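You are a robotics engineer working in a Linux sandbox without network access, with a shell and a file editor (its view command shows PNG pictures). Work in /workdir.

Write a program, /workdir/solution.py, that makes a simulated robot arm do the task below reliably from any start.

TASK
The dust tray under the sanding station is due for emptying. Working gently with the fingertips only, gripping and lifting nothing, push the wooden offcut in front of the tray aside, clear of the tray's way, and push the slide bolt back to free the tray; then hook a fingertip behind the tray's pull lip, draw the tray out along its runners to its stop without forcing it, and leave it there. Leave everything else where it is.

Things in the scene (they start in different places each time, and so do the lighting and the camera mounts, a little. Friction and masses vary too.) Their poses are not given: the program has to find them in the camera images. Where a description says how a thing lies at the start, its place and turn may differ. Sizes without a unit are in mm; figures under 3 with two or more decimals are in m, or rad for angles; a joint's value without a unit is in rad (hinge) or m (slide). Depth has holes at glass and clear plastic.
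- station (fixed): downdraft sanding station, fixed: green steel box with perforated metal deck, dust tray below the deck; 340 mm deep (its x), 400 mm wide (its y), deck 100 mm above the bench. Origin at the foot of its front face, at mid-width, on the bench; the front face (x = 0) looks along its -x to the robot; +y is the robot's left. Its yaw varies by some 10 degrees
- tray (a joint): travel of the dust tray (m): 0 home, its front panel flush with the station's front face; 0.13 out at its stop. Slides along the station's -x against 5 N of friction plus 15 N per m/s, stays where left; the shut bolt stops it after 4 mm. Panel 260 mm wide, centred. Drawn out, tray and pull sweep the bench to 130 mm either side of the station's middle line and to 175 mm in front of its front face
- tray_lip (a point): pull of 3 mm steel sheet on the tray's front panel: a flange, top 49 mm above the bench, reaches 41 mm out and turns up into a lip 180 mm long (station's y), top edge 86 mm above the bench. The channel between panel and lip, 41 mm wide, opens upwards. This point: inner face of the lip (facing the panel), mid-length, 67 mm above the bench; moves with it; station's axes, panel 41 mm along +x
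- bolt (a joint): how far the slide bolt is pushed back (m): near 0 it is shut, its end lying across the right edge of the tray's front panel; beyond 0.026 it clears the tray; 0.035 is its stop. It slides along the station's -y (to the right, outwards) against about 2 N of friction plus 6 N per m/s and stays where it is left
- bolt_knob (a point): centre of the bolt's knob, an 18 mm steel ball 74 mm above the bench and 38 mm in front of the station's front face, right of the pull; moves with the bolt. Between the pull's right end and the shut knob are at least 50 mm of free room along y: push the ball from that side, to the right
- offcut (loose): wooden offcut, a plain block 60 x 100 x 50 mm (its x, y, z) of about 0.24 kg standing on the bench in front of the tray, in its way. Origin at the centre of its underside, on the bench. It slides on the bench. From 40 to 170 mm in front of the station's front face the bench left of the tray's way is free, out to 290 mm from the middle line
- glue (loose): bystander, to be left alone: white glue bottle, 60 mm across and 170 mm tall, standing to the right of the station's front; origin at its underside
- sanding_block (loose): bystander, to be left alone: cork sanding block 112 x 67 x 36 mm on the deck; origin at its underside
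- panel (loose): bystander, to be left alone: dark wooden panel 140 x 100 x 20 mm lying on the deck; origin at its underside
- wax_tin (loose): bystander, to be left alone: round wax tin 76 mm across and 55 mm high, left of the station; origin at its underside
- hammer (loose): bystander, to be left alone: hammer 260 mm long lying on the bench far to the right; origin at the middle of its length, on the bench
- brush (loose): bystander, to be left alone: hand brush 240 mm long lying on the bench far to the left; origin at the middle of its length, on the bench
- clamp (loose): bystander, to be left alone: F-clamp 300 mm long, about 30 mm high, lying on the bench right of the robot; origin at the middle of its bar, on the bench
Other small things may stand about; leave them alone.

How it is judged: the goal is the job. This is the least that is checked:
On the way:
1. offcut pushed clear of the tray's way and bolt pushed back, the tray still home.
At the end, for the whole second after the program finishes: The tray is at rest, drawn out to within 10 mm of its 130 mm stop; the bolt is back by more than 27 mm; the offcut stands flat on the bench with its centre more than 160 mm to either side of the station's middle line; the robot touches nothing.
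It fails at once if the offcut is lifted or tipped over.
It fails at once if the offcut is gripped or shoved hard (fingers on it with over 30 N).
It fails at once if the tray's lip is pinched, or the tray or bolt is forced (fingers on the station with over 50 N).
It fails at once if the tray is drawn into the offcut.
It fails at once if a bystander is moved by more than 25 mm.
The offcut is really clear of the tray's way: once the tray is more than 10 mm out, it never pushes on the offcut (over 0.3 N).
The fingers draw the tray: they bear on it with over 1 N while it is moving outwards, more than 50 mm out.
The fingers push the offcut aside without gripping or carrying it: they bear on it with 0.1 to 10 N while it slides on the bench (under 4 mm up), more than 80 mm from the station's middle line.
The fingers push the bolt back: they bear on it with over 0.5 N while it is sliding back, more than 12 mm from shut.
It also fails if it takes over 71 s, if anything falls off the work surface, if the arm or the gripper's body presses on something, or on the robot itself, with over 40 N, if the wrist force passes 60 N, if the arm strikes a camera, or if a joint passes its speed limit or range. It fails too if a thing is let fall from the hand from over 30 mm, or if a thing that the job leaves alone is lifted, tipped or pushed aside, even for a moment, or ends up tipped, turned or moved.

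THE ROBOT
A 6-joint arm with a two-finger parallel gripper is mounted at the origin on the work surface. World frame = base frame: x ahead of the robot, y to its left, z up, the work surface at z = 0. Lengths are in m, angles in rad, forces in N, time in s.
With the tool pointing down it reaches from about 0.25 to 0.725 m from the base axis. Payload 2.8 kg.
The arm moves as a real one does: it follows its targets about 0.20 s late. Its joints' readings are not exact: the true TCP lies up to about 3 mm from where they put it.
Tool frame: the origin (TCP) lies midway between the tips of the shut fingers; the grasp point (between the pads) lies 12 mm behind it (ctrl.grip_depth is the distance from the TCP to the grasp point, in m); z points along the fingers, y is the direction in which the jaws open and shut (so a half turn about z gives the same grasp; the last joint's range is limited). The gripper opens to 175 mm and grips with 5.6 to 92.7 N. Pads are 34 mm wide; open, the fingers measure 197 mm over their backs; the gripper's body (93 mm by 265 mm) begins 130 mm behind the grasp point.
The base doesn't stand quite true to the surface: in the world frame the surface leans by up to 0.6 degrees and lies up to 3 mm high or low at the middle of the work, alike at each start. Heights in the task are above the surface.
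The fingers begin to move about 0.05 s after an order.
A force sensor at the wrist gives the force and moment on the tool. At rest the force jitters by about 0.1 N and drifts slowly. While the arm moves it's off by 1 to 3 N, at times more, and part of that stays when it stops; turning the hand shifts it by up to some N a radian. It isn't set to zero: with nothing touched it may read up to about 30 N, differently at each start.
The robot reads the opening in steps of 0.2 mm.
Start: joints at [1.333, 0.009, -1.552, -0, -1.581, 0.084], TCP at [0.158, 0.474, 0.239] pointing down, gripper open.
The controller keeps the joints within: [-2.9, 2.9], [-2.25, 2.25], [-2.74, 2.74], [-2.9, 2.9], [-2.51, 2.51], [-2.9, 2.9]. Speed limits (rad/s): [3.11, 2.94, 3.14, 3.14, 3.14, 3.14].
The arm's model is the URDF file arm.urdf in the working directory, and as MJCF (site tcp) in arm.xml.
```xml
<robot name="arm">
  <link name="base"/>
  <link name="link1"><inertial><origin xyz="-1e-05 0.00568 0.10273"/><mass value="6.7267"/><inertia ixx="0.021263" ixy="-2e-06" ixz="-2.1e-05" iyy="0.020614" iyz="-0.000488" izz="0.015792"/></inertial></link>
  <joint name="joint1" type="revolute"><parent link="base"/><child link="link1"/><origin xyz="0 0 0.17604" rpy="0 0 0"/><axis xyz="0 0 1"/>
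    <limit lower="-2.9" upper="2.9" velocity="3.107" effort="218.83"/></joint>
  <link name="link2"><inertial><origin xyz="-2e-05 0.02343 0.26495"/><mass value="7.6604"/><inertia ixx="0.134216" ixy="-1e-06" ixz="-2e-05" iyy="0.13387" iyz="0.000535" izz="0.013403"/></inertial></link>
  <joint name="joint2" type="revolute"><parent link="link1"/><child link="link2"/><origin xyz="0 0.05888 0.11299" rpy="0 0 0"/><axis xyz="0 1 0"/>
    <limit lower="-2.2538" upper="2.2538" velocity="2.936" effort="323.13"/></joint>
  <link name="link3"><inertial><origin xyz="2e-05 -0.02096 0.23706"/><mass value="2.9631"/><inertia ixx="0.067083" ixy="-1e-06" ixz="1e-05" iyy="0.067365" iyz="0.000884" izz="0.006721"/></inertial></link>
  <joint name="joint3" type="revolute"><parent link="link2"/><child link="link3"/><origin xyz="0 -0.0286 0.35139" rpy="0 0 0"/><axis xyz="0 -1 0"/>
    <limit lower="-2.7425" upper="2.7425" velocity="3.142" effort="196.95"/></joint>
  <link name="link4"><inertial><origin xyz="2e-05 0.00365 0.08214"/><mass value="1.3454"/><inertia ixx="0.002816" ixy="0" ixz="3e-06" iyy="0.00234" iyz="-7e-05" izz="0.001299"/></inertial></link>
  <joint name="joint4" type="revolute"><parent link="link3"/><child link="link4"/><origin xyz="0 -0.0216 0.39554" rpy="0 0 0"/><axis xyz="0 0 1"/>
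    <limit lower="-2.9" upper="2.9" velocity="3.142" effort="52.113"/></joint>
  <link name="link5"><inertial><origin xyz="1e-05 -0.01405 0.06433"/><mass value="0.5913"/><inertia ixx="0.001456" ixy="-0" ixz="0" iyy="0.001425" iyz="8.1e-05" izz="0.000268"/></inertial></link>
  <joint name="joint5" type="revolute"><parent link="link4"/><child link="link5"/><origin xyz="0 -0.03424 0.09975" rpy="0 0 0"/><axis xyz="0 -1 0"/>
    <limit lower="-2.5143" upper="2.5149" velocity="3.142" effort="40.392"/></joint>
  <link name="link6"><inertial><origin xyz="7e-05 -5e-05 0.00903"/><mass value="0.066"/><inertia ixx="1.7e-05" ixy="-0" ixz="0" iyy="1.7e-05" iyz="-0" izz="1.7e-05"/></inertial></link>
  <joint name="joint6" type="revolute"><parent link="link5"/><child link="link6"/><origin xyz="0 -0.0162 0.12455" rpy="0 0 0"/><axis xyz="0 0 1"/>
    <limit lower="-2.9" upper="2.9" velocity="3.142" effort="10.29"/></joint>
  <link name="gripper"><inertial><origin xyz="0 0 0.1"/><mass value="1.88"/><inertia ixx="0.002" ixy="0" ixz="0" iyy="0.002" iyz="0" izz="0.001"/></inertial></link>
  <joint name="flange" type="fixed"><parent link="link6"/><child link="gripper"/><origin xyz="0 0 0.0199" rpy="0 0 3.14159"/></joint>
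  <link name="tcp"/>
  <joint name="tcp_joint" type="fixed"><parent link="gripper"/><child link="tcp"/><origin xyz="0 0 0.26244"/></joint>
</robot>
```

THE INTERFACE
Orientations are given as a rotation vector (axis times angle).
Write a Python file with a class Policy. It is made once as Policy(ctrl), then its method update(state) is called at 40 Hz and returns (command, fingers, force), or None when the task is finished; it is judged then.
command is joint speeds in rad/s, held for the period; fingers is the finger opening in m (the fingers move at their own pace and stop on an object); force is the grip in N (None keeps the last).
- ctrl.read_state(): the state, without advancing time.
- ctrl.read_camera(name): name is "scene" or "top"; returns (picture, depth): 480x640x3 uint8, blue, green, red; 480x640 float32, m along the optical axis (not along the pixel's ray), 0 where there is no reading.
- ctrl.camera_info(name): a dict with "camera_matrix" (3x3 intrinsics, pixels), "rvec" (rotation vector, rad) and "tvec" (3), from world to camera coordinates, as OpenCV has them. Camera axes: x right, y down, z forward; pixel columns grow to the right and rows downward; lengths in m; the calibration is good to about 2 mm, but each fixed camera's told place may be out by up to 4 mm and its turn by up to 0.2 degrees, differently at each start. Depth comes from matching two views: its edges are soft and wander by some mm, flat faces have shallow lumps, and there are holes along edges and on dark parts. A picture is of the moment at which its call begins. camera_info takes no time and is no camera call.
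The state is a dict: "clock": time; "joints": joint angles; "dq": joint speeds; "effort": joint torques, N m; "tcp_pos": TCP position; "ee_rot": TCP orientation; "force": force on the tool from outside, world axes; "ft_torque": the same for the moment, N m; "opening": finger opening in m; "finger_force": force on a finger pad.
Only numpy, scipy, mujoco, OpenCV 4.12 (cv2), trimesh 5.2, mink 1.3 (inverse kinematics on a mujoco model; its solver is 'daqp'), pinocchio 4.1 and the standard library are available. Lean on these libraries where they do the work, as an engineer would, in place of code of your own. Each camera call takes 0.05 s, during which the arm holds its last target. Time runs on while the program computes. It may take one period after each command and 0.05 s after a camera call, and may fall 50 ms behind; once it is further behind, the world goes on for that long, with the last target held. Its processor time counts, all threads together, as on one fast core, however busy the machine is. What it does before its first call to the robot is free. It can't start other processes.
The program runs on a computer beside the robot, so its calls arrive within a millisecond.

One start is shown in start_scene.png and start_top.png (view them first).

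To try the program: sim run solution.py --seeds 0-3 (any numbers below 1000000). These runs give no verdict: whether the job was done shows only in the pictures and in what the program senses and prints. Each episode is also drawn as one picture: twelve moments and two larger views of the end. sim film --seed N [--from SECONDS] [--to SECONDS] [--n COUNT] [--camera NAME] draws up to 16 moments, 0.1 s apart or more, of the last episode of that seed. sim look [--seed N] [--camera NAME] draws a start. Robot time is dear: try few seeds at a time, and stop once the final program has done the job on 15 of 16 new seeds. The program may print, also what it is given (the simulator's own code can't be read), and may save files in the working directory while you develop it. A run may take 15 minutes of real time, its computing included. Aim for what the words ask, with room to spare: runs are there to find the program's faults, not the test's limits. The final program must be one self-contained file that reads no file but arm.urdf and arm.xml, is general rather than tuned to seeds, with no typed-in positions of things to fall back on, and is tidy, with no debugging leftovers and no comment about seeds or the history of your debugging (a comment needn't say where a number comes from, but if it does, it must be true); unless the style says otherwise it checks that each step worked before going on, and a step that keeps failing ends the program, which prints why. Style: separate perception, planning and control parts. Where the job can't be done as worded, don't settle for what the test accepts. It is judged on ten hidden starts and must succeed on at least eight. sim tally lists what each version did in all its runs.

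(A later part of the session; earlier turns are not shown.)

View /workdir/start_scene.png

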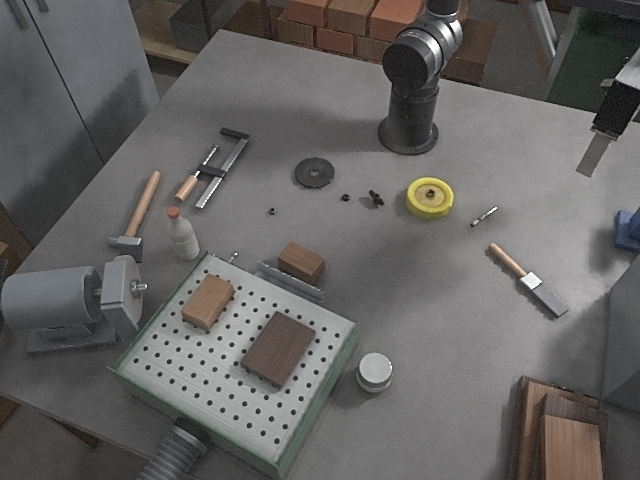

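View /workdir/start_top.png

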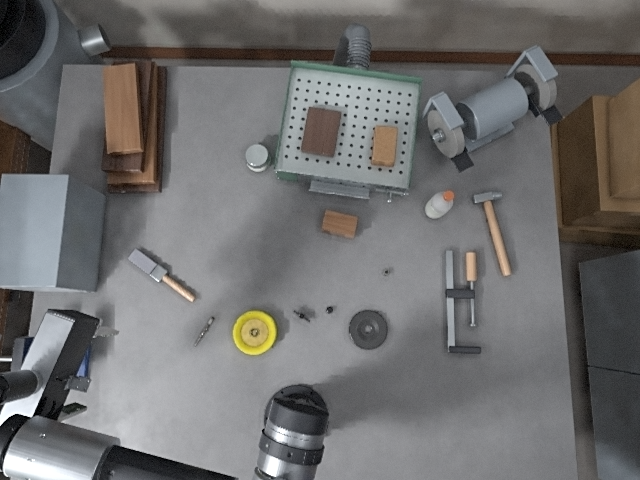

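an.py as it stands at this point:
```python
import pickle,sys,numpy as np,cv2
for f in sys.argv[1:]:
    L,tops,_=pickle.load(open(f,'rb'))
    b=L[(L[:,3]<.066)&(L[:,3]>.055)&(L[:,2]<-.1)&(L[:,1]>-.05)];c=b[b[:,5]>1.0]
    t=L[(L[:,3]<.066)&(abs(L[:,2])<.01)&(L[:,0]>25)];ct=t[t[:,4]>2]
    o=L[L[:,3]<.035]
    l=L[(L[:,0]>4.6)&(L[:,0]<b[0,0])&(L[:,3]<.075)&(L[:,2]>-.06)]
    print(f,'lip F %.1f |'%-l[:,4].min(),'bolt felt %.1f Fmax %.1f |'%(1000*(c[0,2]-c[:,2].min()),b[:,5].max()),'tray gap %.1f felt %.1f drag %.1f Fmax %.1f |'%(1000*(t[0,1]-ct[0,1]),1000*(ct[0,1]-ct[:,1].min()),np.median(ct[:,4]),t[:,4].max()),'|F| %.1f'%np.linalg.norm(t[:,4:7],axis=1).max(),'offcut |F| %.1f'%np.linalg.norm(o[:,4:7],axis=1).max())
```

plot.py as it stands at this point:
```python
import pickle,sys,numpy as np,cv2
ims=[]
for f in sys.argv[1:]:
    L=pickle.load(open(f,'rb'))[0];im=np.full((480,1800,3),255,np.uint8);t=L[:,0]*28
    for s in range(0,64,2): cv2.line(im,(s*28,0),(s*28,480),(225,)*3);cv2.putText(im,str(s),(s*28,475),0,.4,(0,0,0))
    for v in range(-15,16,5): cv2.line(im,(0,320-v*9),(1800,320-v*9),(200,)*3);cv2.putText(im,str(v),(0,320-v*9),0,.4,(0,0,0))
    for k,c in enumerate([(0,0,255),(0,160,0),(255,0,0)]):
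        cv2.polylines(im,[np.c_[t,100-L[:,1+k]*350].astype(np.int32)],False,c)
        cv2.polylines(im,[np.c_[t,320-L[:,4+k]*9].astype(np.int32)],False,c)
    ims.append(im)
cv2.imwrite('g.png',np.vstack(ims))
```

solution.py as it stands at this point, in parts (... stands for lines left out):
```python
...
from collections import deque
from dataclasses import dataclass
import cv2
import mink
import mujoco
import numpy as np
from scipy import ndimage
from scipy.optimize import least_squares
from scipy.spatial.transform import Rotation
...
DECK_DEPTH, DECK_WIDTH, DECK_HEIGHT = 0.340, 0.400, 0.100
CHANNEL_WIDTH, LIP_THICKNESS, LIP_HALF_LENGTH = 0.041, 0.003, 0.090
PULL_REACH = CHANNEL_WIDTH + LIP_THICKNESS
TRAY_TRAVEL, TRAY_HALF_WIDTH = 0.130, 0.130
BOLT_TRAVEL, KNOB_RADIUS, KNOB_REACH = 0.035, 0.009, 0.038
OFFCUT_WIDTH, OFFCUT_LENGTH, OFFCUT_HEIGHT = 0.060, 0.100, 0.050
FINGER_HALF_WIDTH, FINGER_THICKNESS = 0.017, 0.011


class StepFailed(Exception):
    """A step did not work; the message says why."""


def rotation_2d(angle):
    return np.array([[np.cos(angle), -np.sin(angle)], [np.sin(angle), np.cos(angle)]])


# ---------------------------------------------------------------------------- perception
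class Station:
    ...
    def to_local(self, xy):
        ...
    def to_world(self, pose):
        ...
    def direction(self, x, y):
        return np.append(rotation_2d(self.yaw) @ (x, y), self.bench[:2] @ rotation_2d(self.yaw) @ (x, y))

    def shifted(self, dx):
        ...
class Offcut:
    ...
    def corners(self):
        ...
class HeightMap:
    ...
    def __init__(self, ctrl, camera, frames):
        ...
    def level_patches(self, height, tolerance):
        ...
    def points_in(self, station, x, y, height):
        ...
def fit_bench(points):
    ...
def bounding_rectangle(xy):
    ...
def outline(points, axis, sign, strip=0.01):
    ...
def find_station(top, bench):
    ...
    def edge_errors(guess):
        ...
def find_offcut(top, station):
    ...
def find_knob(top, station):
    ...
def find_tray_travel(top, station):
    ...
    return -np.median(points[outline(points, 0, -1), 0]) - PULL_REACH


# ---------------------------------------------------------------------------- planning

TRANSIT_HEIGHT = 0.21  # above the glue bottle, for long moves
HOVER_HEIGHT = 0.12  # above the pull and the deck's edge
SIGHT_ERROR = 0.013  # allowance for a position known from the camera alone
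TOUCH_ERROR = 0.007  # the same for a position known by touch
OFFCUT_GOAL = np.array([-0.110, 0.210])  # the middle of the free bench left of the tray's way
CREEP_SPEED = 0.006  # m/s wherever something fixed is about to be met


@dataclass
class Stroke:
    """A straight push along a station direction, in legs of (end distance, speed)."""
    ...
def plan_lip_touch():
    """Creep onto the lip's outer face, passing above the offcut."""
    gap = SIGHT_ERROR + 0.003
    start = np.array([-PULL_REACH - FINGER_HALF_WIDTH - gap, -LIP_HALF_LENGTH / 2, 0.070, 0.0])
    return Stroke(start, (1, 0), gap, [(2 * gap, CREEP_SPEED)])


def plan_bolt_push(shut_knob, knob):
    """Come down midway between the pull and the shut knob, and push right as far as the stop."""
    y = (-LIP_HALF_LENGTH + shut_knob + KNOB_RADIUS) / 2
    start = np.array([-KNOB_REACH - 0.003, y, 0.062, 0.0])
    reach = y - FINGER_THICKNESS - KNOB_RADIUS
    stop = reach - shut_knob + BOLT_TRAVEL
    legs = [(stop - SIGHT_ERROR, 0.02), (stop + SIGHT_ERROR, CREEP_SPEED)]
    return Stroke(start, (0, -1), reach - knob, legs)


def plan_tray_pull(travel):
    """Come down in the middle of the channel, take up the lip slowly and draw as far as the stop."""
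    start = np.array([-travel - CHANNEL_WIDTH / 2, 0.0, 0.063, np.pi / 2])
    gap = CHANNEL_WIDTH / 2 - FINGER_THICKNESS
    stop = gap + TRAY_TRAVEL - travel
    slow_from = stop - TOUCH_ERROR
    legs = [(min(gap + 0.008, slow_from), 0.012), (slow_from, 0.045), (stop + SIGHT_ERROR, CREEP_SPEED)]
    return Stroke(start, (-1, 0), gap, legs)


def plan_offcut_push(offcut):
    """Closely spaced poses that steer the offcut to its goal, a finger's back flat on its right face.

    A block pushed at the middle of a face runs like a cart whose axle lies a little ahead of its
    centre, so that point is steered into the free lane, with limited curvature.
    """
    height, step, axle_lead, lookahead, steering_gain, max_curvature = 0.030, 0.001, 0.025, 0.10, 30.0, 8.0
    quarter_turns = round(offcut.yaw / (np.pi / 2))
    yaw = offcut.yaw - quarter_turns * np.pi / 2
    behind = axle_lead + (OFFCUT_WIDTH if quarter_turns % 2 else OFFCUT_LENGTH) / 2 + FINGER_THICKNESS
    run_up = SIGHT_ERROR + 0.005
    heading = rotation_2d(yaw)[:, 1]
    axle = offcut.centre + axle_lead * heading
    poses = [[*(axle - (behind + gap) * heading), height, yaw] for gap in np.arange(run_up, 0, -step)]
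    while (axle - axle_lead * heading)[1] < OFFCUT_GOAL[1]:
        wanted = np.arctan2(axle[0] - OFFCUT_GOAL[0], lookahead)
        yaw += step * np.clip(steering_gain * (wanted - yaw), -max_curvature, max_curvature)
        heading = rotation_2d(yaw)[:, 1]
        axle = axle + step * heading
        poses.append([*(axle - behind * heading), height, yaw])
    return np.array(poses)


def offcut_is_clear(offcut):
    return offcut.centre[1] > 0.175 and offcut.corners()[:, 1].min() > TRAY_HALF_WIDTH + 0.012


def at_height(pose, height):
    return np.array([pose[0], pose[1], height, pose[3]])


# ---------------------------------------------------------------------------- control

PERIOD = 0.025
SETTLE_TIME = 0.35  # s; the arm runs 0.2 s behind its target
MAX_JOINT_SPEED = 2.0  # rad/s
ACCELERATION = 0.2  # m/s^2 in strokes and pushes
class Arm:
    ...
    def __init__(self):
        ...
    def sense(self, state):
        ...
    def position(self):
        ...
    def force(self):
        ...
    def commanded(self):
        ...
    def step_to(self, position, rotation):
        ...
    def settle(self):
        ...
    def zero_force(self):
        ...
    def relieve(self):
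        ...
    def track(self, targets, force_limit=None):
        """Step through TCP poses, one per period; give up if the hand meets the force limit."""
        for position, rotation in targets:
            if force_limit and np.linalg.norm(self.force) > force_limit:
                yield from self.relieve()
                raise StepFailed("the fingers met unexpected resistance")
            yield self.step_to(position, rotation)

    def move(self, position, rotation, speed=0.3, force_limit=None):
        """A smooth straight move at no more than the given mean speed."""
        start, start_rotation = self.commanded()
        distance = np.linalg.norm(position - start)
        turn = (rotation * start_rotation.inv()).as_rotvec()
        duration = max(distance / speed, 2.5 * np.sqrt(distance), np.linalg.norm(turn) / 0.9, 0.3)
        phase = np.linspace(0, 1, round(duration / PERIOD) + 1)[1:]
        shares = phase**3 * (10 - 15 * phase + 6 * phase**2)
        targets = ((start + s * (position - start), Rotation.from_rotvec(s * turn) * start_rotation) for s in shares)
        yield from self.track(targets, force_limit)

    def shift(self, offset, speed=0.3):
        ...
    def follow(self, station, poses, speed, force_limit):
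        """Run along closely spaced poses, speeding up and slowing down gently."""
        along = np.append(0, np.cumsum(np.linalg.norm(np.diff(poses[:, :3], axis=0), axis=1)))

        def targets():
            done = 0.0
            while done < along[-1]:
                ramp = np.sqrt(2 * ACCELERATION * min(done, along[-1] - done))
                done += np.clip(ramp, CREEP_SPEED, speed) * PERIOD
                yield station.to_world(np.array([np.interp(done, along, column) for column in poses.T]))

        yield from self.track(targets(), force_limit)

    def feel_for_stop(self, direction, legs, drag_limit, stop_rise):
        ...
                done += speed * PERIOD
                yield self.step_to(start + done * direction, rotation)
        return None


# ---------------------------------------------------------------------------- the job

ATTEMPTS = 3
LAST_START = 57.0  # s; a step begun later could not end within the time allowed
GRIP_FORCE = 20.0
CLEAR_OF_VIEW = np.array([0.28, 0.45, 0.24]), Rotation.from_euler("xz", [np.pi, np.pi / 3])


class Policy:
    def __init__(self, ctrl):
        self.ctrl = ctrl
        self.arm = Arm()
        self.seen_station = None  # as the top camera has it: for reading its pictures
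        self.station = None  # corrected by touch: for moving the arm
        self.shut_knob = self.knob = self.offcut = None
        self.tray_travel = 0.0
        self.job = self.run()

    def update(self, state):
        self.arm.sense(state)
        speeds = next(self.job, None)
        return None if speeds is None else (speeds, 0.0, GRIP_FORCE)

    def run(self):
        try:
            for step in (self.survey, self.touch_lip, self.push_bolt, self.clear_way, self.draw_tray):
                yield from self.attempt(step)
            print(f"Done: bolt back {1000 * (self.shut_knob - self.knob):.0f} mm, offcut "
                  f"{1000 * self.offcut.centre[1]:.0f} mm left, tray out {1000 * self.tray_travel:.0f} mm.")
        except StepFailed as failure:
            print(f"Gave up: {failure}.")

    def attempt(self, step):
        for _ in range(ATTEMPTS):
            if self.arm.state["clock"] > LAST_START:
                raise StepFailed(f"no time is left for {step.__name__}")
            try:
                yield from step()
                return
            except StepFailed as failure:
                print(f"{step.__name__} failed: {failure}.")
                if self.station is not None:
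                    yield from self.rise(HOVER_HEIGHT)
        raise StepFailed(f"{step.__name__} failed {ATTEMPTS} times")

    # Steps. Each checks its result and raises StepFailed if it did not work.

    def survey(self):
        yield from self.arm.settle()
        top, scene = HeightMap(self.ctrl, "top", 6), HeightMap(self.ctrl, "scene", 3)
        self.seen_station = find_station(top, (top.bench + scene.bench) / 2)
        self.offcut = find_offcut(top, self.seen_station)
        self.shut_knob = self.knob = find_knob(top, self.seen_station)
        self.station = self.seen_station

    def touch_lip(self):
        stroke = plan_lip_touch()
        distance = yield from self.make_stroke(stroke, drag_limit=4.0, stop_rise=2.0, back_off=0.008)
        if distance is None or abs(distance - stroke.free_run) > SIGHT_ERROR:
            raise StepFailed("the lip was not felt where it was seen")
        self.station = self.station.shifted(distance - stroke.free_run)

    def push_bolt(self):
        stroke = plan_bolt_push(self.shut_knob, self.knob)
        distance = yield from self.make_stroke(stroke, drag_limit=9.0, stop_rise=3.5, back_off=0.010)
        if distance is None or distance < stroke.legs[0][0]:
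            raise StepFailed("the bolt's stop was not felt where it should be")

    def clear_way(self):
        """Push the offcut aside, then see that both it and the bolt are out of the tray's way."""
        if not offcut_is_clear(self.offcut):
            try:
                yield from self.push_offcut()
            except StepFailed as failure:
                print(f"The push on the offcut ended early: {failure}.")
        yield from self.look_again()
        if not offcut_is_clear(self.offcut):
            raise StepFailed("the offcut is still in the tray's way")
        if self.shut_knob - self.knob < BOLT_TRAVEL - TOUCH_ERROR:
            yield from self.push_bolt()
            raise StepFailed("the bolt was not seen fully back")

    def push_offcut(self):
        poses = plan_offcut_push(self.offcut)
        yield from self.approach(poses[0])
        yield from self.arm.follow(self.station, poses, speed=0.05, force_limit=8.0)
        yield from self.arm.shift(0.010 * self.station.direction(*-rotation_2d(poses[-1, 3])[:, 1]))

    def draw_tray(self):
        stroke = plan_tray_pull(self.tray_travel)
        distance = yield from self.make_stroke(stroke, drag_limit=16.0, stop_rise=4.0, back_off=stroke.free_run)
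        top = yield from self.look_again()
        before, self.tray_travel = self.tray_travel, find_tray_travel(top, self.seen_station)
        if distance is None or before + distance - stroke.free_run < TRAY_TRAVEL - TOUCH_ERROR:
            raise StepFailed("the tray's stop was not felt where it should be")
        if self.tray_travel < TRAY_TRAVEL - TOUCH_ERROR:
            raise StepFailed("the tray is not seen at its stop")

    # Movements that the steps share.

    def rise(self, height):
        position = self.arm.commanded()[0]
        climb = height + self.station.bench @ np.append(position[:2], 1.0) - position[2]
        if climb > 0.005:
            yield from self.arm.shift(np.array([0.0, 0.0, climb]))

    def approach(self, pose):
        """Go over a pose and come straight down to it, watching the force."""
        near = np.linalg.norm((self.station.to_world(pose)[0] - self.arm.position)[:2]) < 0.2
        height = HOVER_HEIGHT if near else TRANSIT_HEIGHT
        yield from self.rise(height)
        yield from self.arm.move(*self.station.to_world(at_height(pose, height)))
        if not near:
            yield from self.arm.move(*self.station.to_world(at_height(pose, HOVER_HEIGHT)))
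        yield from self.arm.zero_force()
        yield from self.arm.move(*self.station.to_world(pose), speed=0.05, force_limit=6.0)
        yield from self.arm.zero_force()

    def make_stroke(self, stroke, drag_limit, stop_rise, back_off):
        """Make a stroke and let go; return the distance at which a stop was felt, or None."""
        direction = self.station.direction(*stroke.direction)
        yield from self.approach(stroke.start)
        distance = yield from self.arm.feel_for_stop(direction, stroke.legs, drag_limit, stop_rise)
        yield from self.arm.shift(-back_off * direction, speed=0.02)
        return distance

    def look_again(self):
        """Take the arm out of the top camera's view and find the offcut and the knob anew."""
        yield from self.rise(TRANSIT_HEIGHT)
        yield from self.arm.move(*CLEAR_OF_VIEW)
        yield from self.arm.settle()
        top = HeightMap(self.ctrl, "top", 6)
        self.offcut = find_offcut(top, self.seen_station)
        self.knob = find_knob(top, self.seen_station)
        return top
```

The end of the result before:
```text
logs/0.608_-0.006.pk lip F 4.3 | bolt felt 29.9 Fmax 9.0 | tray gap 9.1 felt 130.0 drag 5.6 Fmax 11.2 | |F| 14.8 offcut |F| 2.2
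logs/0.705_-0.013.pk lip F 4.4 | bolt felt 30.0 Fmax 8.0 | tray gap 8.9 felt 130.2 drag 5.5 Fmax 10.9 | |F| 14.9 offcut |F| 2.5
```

```bash
cd /workdir; cat > a3.py <<'E'
import pickle,numpy as np,cv2
from solution import rotation_2d
np.set_printoptions(precision=4,suppress=True,linewidth=200)
ims=[]
for lf,df in(('logs/0.608_-0.006.pk','data/1_962.pk'),('logs/0.705_-0.013.pk','data/0_966.pk')):
    L,tops,(o,yaw)=pickle.load(open(lf,'rb'));d=pickle.load(open(df,'rb'));I=d['top_info']
    b=L[(L[:,3]<.066)&(L[:,3]>.055)&(L[:,2]<-.1)&(L[:,1]>-.05)]
    i=np.argmax(b[:,5]>1);j=np.argmax(b[:,5]>4)
    print(b[i-5:i+4]);print(b[j-4:j+22:2])
    xx,yy=np.meshgrid(np.arange(.02,-.06,-.0002),np.arange(-.07,-.26,-.0002),indexing='ij')
    W=np.dstack([xx,yy])@rotation_2d(yaw).T+o;W=np.dstack([W,np.full(xx.shape,.074)])
    uv=cv2.projectPoints(W.reshape(-1,3),I['rvec'],I['tvec'],I['camera_matrix'],None)[0].reshape(*xx.shape,2).astype(np.float32)
    col=[]
    for im in(d['top'][0][0],tops[0][2],tops[1][2]):
        r=cv2.remap(im,uv[...,0],uv[...,1],cv2.INTER_CUBIC)
        for k in range(0,950,50): r[::6,k]=(0,0,255);cv2.putText(r,str(70+k//5),(k,390),0,.4,(0,255,255))
        col.append(r)
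    ims.append(np.vstack(col))
cv2.imwrite('g.png',np.hstack(ims))
E
python a3.py
```

View /workdir/g.png

```text
[[12.175  -0.0406 -0.138   0.0622  0.0824 -0.0041 -0.3636  0.0005]
 [12.2    -0.0405 -0.1385  0.0622  0.1165 -0.1061  0.1256  0.0005]
 [12.225  -0.0405 -0.139   0.0622 -0.1514  0.1591  0.1142  0.0005]
 [12.25   -0.0405 -0.1395  0.0622 -0.0486  0.4802 -0.0913  0.0005]
 [12.275  -0.0405 -0.14    0.0622 -0.2051  0.3761 -0.1472  0.0005]
 [12.3    -0.0404 -0.1403  0.0622 -0.5233  2.4008 -0.3363  0.0005]
 [12.325  -0.0404 -0.1407  0.0622 -0.5405  2.6798  0.0782  0.0005]
 [12.35   -0.0404 -0.1411  0.0622 -0.428   2.5911  0.1215  0.0005]
 [12.375  -0.0404 -0.1416  0.0622 -0.9081  2.3695 -0.0258  0.0005]]
[[15.05   -0.0408 -0.1696  0.0623  2.0246  1.9655  0.5852  0.0005]
 [15.1    -0.0408 -0.1699  0.0623  2.048   2.3688  0.638   0.0005]
 [15.15   -0.0408 -0.1701  0.0623  2.0898  4.8045  0.358   0.0005]
 [15.2    -0.0407 -0.1702  0.0623  2.3034  7.6055  0.315   0.0005]
 [15.25   -0.0407 -0.1703  0.0623  2.4088  8.8825  0.647   0.0005]
 [15.3    -0.0407 -0.1703  0.0623  2.5492  8.8125 -0.2466  0.0005]
 [15.35   -0.0407 -0.1703  0.0623  2.6184  8.7561 -0.5415  0.0005]
 [15.4    -0.0408 -0.1703  0.0623  2.6444  8.8718 -0.782   0.0005]
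 [15.45   -0.0408 -0.1703  0.0623  2.7882  8.9551 -0.7794  0.0005]
 [15.5    -0.0408 -0.1703  0.0623  2.9445  8.6967 -0.8215  0.0005]
 [15.55   -0.0407 -0.1701  0.0624  1.965   3.7224 -0.5521  0.0005]
 [15.6    -0.0409 -0.1699  0.0624  0.2096 -0.7215 -0.0113  0.0005]
 [15.65   -0.041  -0.1691  0.0624  0.2559 -1.0052 -0.2198  0.0005]]
[[14.3    -0.0407 -0.1403  0.0623 -0.0144 -0.0696 -0.2184  0.0005]
 [14.325  -0.0407 -0.1408  0.0623 -0.2373  0.083  -0.0536  0.0005]
 [14.35   -0.0407 -0.1413  0.0623 -0.0819 -0.1573 -0.0177  0.0005]
 [14.375  -0.0407 -0.1418  0.0623 -0.2607 -0.0409  0.0821  0.0005]
 [14.4    -0.0407 -0.1422  0.0623 -0.0784  0.0526  0.0126  0.0005]
 [14.425  -0.0407 -0.1427  0.0623  0.2433  2.3626 -0.4748  0.0005]
 [14.45   -0.0407 -0.143   0.0623 -0.3953  2.1965 -0.2248  0.0005]
 [14.475  -0.0407 -0.1434  0.0623 -0.1749  2.6657 -0.2006  0.0005]
 [14.5    -0.0407 -0.1438  0.0623 -0.2188  2.4997 -0.5273  0.0005]]
[[17.7    -0.0408 -0.1721  0.0624  0.7226  2.3008 -0.099   0.0005]
 [17.75   -0.0408 -0.1724  0.0624  0.6605  2.0531  0.2352  0.0005]
 [17.8    -0.0408 -0.1726  0.0624  0.7444  4.7402 -0.0459  0.0005]
 [17.85   -0.0408 -0.1727  0.0623  1.1558  6.8167  0.2414  0.0005]
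 [17.9    -0.0408 -0.1727  0.0623  1.0705  7.7638  0.1472  0.0005]
 [17.95   -0.0408 -0.1727  0.0624  1.0159  7.9173  0.0217  0.0005]
 [18.     -0.0408 -0.1727  0.0624  1.1502  7.9525 -0.4929  0.0005]
 [18.05   -0.0408 -0.1727  0.0624  1.2657  7.9205 -0.7918  0.0005]
 [18.1    -0.0408 -0.1727  0.0624  1.4046  7.8907 -0.859   0.0005]
 [18.15   -0.0408 -0.1727  0.0624  1.2729  7.8804 -0.9901  0.0005]
 [18.2    -0.0408 -0.1727  0.0624  1.5026  7.8954 -0.7974  0.0005]
 [18.25   -0.0408 -0.1726  0.0624  0.742   3.1772 -0.2877  0.0005]
 [18.3    -0.0407 -0.1723  0.0624 -0.0381 -0.3554 -0.2853  0.0005]]
```

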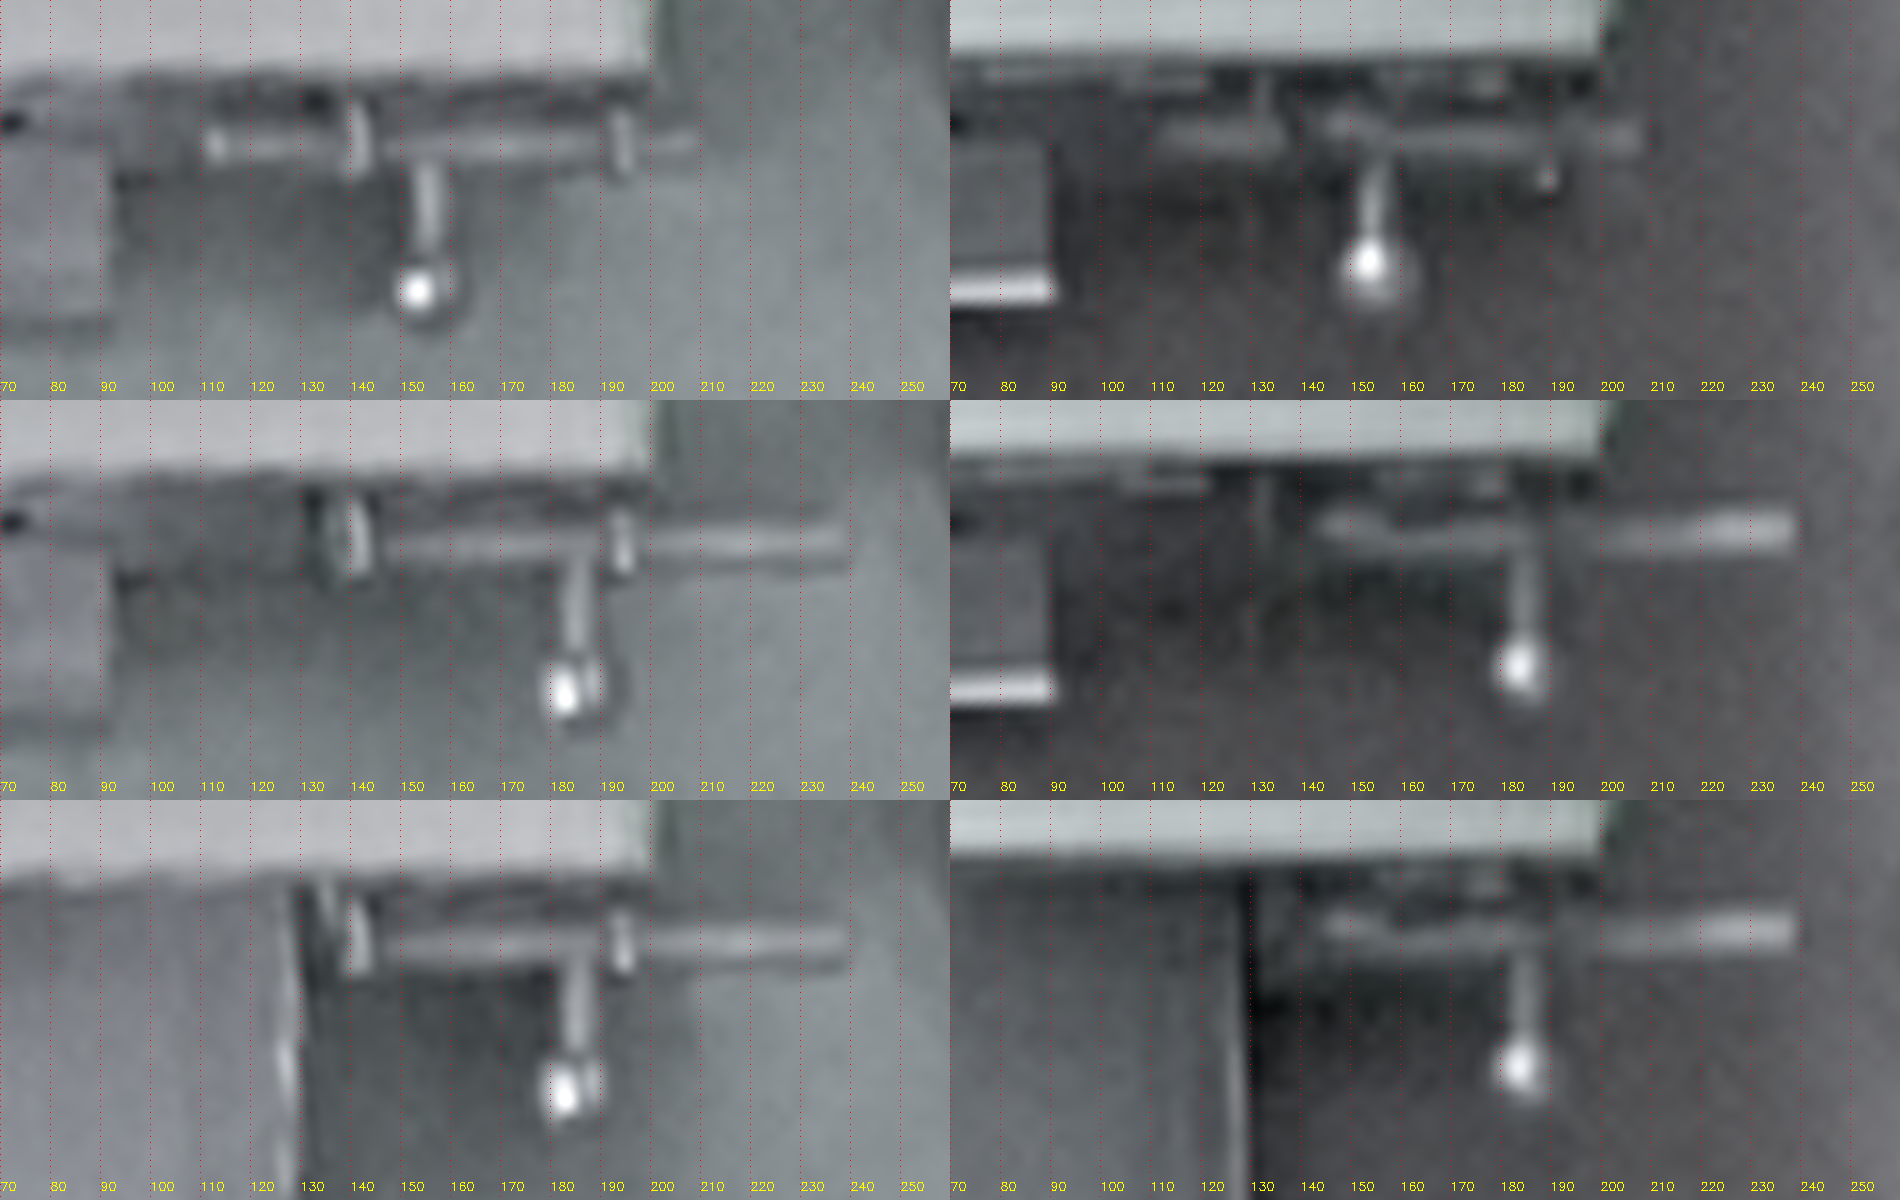

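```bash
cd /workdir; cat > ed.py <<'E'
s=open('solution.py').read()
def rep(a,b):
    global s
    assert s.count(a)==1,a
    s=s.replace(a,b)
rep('''    """A step did not work; the message says why."""
''','''    """A step did not work and may be tried again; the message says why."""


class JobFailed(Exception):
    """The job cannot go on; the message says why."""
''')
rep('''        return np.append(rotation_2d(self.yaw) @ (x, y), self.bench[:2] @ rotation_2d(self.yaw) @ (x, y))
''','''        """The world vector, lying in the bench plane, for a station direction."""
        xy = rotation_2d(self.yaw) @ (x, y)
        return np.append(xy, self.bench[:2] @ xy)
''')
rep("SIGHT_ERROR = 0.013 ","SIGHT_ERROR = 0.015 ")
rep('''TOUCH_ERROR = 0.007  # the same for a position known by touch
''','''TRAVEL_ERROR = 0.007  # allowance for a travel, felt or seen
BOLT_SLACK = 0.006  # how far back a shut bolt may already stand
''')
s=s.replace('TOUCH_ERROR','TRAVEL_ERROR')
rep("def plan_bolt_push(shut_knob, knob):","def plan_bolt_push(shut_knob):")
rep('''    reach = y - FINGER_THICKNESS - KNOB_RADIUS
    stop = reach - shut_knob + BOLT_TRAVEL
    legs = [(stop - SIGHT_ERROR, 0.02), (stop + SIGHT_ERROR, CREEP_SPEED)]
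    return Stroke(start, (0, -1), reach - knob, legs)
''','''    gap = y - FINGER_THICKNESS - KNOB_RADIUS - shut_knob
    stop = gap + BOLT_TRAVEL
    legs = [(stop - BOLT_SLACK - SIGHT_ERROR, 0.02), (stop + SIGHT_ERROR, CREEP_SPEED)]
    return Stroke(start, (0, -1), gap, legs)
''')
rep('''    height, step, axle_lead, lookahead, steering_gain, max_curvature = 0.030, 0.001, 0.025, 0.10, 30.0, 8.0
''','''    height, step, axle_lead, lookahead = 0.030, 0.001, 0.025, 0.10
    steering_gain, max_curvature = 30.0, 8.0  # both 1/m
''')
rep('''def at_height(''','''def bolt_is_back(shut_knob, knob):
    return shut_knob - knob > BOLT_TRAVEL - BOLT_SLACK - TRAVEL_ERROR


def at_height(''')
rep("def move(self, position, rotation, speed=0.3, force_limit=None):","def move(self, position, rotation, speed=0.3):")
rep("        yield from self.track(targets, force_limit)\n\n    def shift","        yield from self.track(targets)\n\n    def shift")
rep('"""Run along closely spaced poses, speeding up','"""Run through poses at a steady speed, speeding up')
i=s.index('ATTEMPTS = 3')
s=s[:i]+'''ATTEMPTS = 3
LAST_START = 54.0  # s; a step begun later might not end within the time allowed
GRIP_FORCE = 20.0
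CLEAR_OF_VIEW = np.array([0.28, 0.45, 0.24]), Rotation.from_euler("xz", [np.pi, np.pi / 3])


class Policy:
    def __init__(self, ctrl):
        self.ctrl = ctrl
        self.arm = Arm()
        self.seen_station = None  # as the top camera has it: for reading its pictures
        self.station = None  # corrected by touch: for moving the arm
        self.shut_knob = self.knob = self.offcut = None
        self.tray_travel = 0.0
        self.job = self.run()

    def update(self, state):
        self.arm.sense(state)
        speeds = next(self.job, None)
        return None if speeds is None else (speeds, 0.0, GRIP_FORCE)

    def run(self):
        try:
            for step in (self.survey, self.touch_lip, self.clear_way, self.draw_tray):
                yield from self.attempt(step)
            print(f"Done: bolt pushed {1000 * (self.shut_knob - self.knob):.0f} mm to its stop, offcut "
                  f"{1000 * self.offcut.centre[1]:.0f} mm left, tray {1000 * self.tray_travel:.0f} mm out.")
        except JobFailed as failure:
            print(f"Gave up: {failure}.")

    def attempt(self, step, last_start=LAST_START):
        """Run a step until it works, lifting the fingers clear after each failure."""
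        for _ in range(ATTEMPTS):
            if self.arm.state["clock"] > last_start:
                raise JobFailed(f"no time is left for {step.__name__}")
            try:
                yield from step()
                return
            except StepFailed as failure:
                print(f"{step.__name__} failed: {failure}.")
                if self.station is not None:
                    yield from self.rise(HOVER_HEIGHT)
        raise JobFailed(f"{step.__name__} failed {ATTEMPTS} times")

    # Steps. They raise StepFailed if they did not work.

    def survey(self):
        yield from self.arm.settle()
        top, scene = HeightMap(self.ctrl, "top", 6), HeightMap(self.ctrl, "scene", 3)
        self.seen_station = find_station(top, (top.bench + scene.bench) / 2)
        self.offcut = find_offcut(top, self.seen_station)
        self.shut_knob = self.knob = find_knob(top, self.seen_station)
        self.station = self.seen_station

    def touch_lip(self):
        stroke = plan_lip_touch()
        distance = yield from self.make_stroke(stroke, drag_limit=4.0, stop_rise=2.0, back_off=0.008)
        if distance is None or abs(distance - stroke.free_run) > SIGHT_ERROR:
            raise StepFailed("the lip was not felt where it was seen")
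        self.station = self.station.shifted(distance - stroke.free_run)

    def clear_way(self):
        """Push whichever of bolt and offcut is in the tray's way, then see that neither is."""
        if not bolt_is_back(self.shut_knob, self.knob):
            yield from self.attempt(self.push_bolt)
        if not offcut_is_clear(self.offcut):
            try:
                yield from self.push_offcut()
            except StepFailed as failure:
                print(f"The push on the offcut ended early: {failure}.")
        yield from self.attempt(self.inspect, last_start=np.inf)
        if not bolt_is_back(self.shut_knob, self.knob):
            raise StepFailed("the bolt is not seen to be back")
        if not offcut_is_clear(self.offcut):
            raise StepFailed("the offcut is still in the tray's way")

    def push_bolt(self):
        stroke = plan_bolt_push(self.shut_knob)
        distance = yield from self.make_stroke(stroke, drag_limit=9.0, stop_rise=3.5, back_off=0.010)
        if distance is None or distance < stroke.legs[0][0]:
            raise StepFailed("the bolt's stop was not felt where it should be")

    def push_offcut(self):
        poses = plan_offcut_push(self.offcut)
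        yield from self.approach(poses[0])
        yield from self.arm.follow(self.station, poses, speed=0.05, force_limit=8.0)
        heading = self.station.direction(*rotation_2d(poses[-1, 3])[:, 1])
        yield from self.arm.shift(-0.010 * heading, speed=0.02)

    def draw_tray(self):
        stroke = plan_tray_pull(self.tray_travel)
        expected = stroke.free_run + TRAY_TRAVEL - self.tray_travel
        distance = yield from self.make_stroke(stroke, drag_limit=16.0, stop_rise=4.0, back_off=stroke.free_run)
        yield from self.attempt(self.inspect, last_start=np.inf)
        if distance is None or distance < expected - TRAVEL_ERROR:
            raise StepFailed("the tray's stop was not felt where it should be")
        if self.tray_travel < TRAY_TRAVEL - TRAVEL_ERROR:
            raise StepFailed("the tray is not seen at its stop")

    def inspect(self):
        """Take the arm out of the top camera's view and find the offcut, knob and tray anew."""
        yield from self.rise(TRANSIT_HEIGHT)
        yield from self.arm.move(*CLEAR_OF_VIEW)
        yield from self.arm.settle()
        top = HeightMap(self.ctrl, "top", 6)
        self.offcut = find_offcut(top, self.seen_station)
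        self.knob = find_knob(top, self.seen_station)
        if offcut_is_clear(self.offcut):
            travel = find_tray_travel(top, self.seen_station)
            # A tray still at home is known better by touch than by sight.
            self.tray_travel = travel if travel > TRAVEL_ERROR else 0.0

    # Movements that the steps share.

    def rise(self, height):
        position = self.arm.commanded()[0]
        climb = height + self.station.bench @ np.append(position[:2], 1.0) - position[2]
        if climb > 0.005:
            yield from self.arm.shift(np.array([0.0, 0.0, climb]))

    def approach(self, pose):
        """Go over a pose and come straight down to it, watching the force."""
        near = np.linalg.norm((self.station.to_world(pose)[0] - self.arm.position)[:2]) < 0.2
        height = HOVER_HEIGHT if near else TRANSIT_HEIGHT
        hover = at_height(pose, HOVER_HEIGHT)
        yield from self.rise(height)
        yield from self.arm.move(*self.station.to_world(at_height(pose, height)))
        if not near:
            yield from self.arm.move(*self.station.to_world(hover))
        yield from self.arm.zero_force()
        yield from self.arm.follow(self.station, np.array([hover, pose]), speed=0.04, force_limit=6.0)
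        yield from self.arm.zero_force()

    def make_stroke(self, stroke, drag_limit, stop_rise, back_off):
        """Make a stroke and let go; return the distance at which a stop was felt, or None."""
        direction = self.station.direction(*stroke.direction)
        yield from self.approach(stroke.start)
        distance = yield from self.arm.feel_for_stop(direction, stroke.legs, drag_limit, stop_rise)
        yield from self.arm.shift(-back_off * direction, speed=0.02)
        return distance
'''
open('solution.py','w').write(s)
w=open('wrap.txt').read()
i=w.index('    def look_again');j=w.index('    def update')
w=w[:i]+'''    def inspect(s):
        yield from super().inspect()
        print('t=%.1f look'%s.arm.state['clock'],s.offcut.centre.round(3),round(np.degrees(s.offcut.yaw)),'miny %.3f'%s.offcut.corners()[:,1].min(),'bolt %.4f'%(s.shut_knob-s.knob),'tray %.4f'%s.tray_travel)
'''+w[j:]
open('wrap.txt','w').write(w)
E
python ed.py; rm logs/*; cat solution.py wrap.txt > dev.py; sim run dev.py --seeds 4-7; python an.py logs/*.pk; python plot.py logs/*.pk
```

View /workdir/g.png

```text
seed 4: ran (48.3 s)
  peaks (forces smoothed over 0.04 s; joint_speed as a share of its limit): {'wrist_N': 13.52, 'joint_speed': 0.51}
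  printed:
    station [ 0.629 -0.074] -7.4 offcut [-0.127  0.034] 21
    t=9.6 stroke (1, 0) past free run -1.2
    t=18.9 stroke (0, -1) past free run 34.4
    t=31.6 look [-0.125  0.214] -7 miny 0.160 bolt 0.0304 tray 0.0000
    t=43.5 stroke (-1, 0) past free run 129.9
    t=46.7 look [-0.124  0.214] -7 miny 0.160 bolt 0.0312 tray 0.1305
    Done: bolt pushed 31 mm to its stop, offcut 214 mm left, tray 130 mm out.
    logs/0.629_-0.074.pk
seed 5: ran (48.68 s)
  peaks (forces smoothed over 0.04 s; joint_speed as a share of its limit): {'wrist_N': 18.82, 'joint_speed': 0.51}
  printed:
    station [0.591 0.001] -4.0 offcut [-0.129 -0.014] -25
    t=9.3 stroke (1, 0) past free run -1.0
    t=18.7 stroke (0, -1) past free run 34.7
    t=32.2 look [-0.11  0.21] -1 miny 0.160 bolt 0.0329 tray 0.0000
    t=44.1 stroke (-1, 0) past free run 129.9
    t=47.1 look [-0.11  0.21] -1 miny 0.159 bolt 0.0331 tray 0.1296
    Done: bolt pushed 33 mm to its stop, offcut 210 mm left, tray 130 mm out.
    logs/0.591_0.001.pk
seed 6: ran (46.53 s, 0.05 s of it while the program computed)
  peaks (forces smoothed over 0.04 s; joint_speed as a share of its limit): {'wrist_N': 18.26, 'joint_speed': 0.49}
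  printed:
    station [0.537 0.069] -2.3 offcut [-0.123  0.015] 10
    t=9.1 stroke (1, 0) past free run -0.6
    t=17.9 stroke (0, -1) past free run 30.1
    t=30.4 look [-0.113  0.211] -4 miny 0.159 bolt 0.0300 tray 0.0000
    t=42.0 stroke (-1, 0) past free run 129.7
    t=44.9 look [-0.113  0.211] -3 miny 0.160 bolt 0.0301 tray 0.1306
    Done: bolt pushed 30 mm to its stop, offcut 211 mm left, tray 131 mm out.
    logs/0.537_0.069.pk
seed 7: ran (49.58 s)
  peaks (forces smoothed over 0.04 s; joint_speed as a share of its limit): {'wrist_N': 14.03, 'joint_speed': 0.5}
  printed:
    station [ 0.705 -0.041] -4.9 offcut [-0.116 -0.063] 18
    t=9.5 stroke (1, 0) past free run -2.0
    t=18.5 stroke (0, -1) past free run 32.2
    t=32.8 look [-0.113  0.212] -2 miny 0.161 bolt 0.0323 tray 0.0000
    t=44.8 stroke (-1, 0) past free run 130.0
    t=48.0 look [-0.113  0.213] -4 miny 0.161 bolt 0.0325 tray 0.1305
    Done: bolt pushed 32 mm to its stop, offcut 213 mm left, tray 130 mm out.
    logs/0.705_-0.041.pk
seed 4 drawn, picture: /workdir/pics/film_15_4.png
seed 5 drawn, picture: /workdir/pics/film_15_5.png
seed 6 drawn, picture: /workdir/pics/film_15_6.png
seed 7 drawn, picture: /workdir/pics/film_15_7.png
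4 run
logs/0.537_0.069.pk lip F 8.4 | bolt felt 29.0 Fmax 10.2 | tray gap 9.2 felt 129.8 drag 5.3 Fmax 14.6 | |F| 18.9 offcut |F| 2.4
logs/0.591_0.001.pk lip F 4.5 | bolt felt 34.6 Fmax 9.0 | tray gap -76.6 felt 129.9 drag 5.5 Fmax 15.1 | |F| 19.4 offcut |F| 1.8
logs/0.629_-0.074.pk lip F 3.8 | bolt felt 31.2 Fmax 8.4 | tray gap -103.6 felt 130.1 drag 5.4 Fmax 11.1 | |F| 14.1 offcut |F| 2.2
logs/0.705_-0.041.pk lip F 4.0 | bolt felt 33.2 Fmax 7.5 | tray gap -103.0 felt 130.2 drag 5.5 Fmax 11.5 | |F| 14.4 offcut |F| 2.1
```

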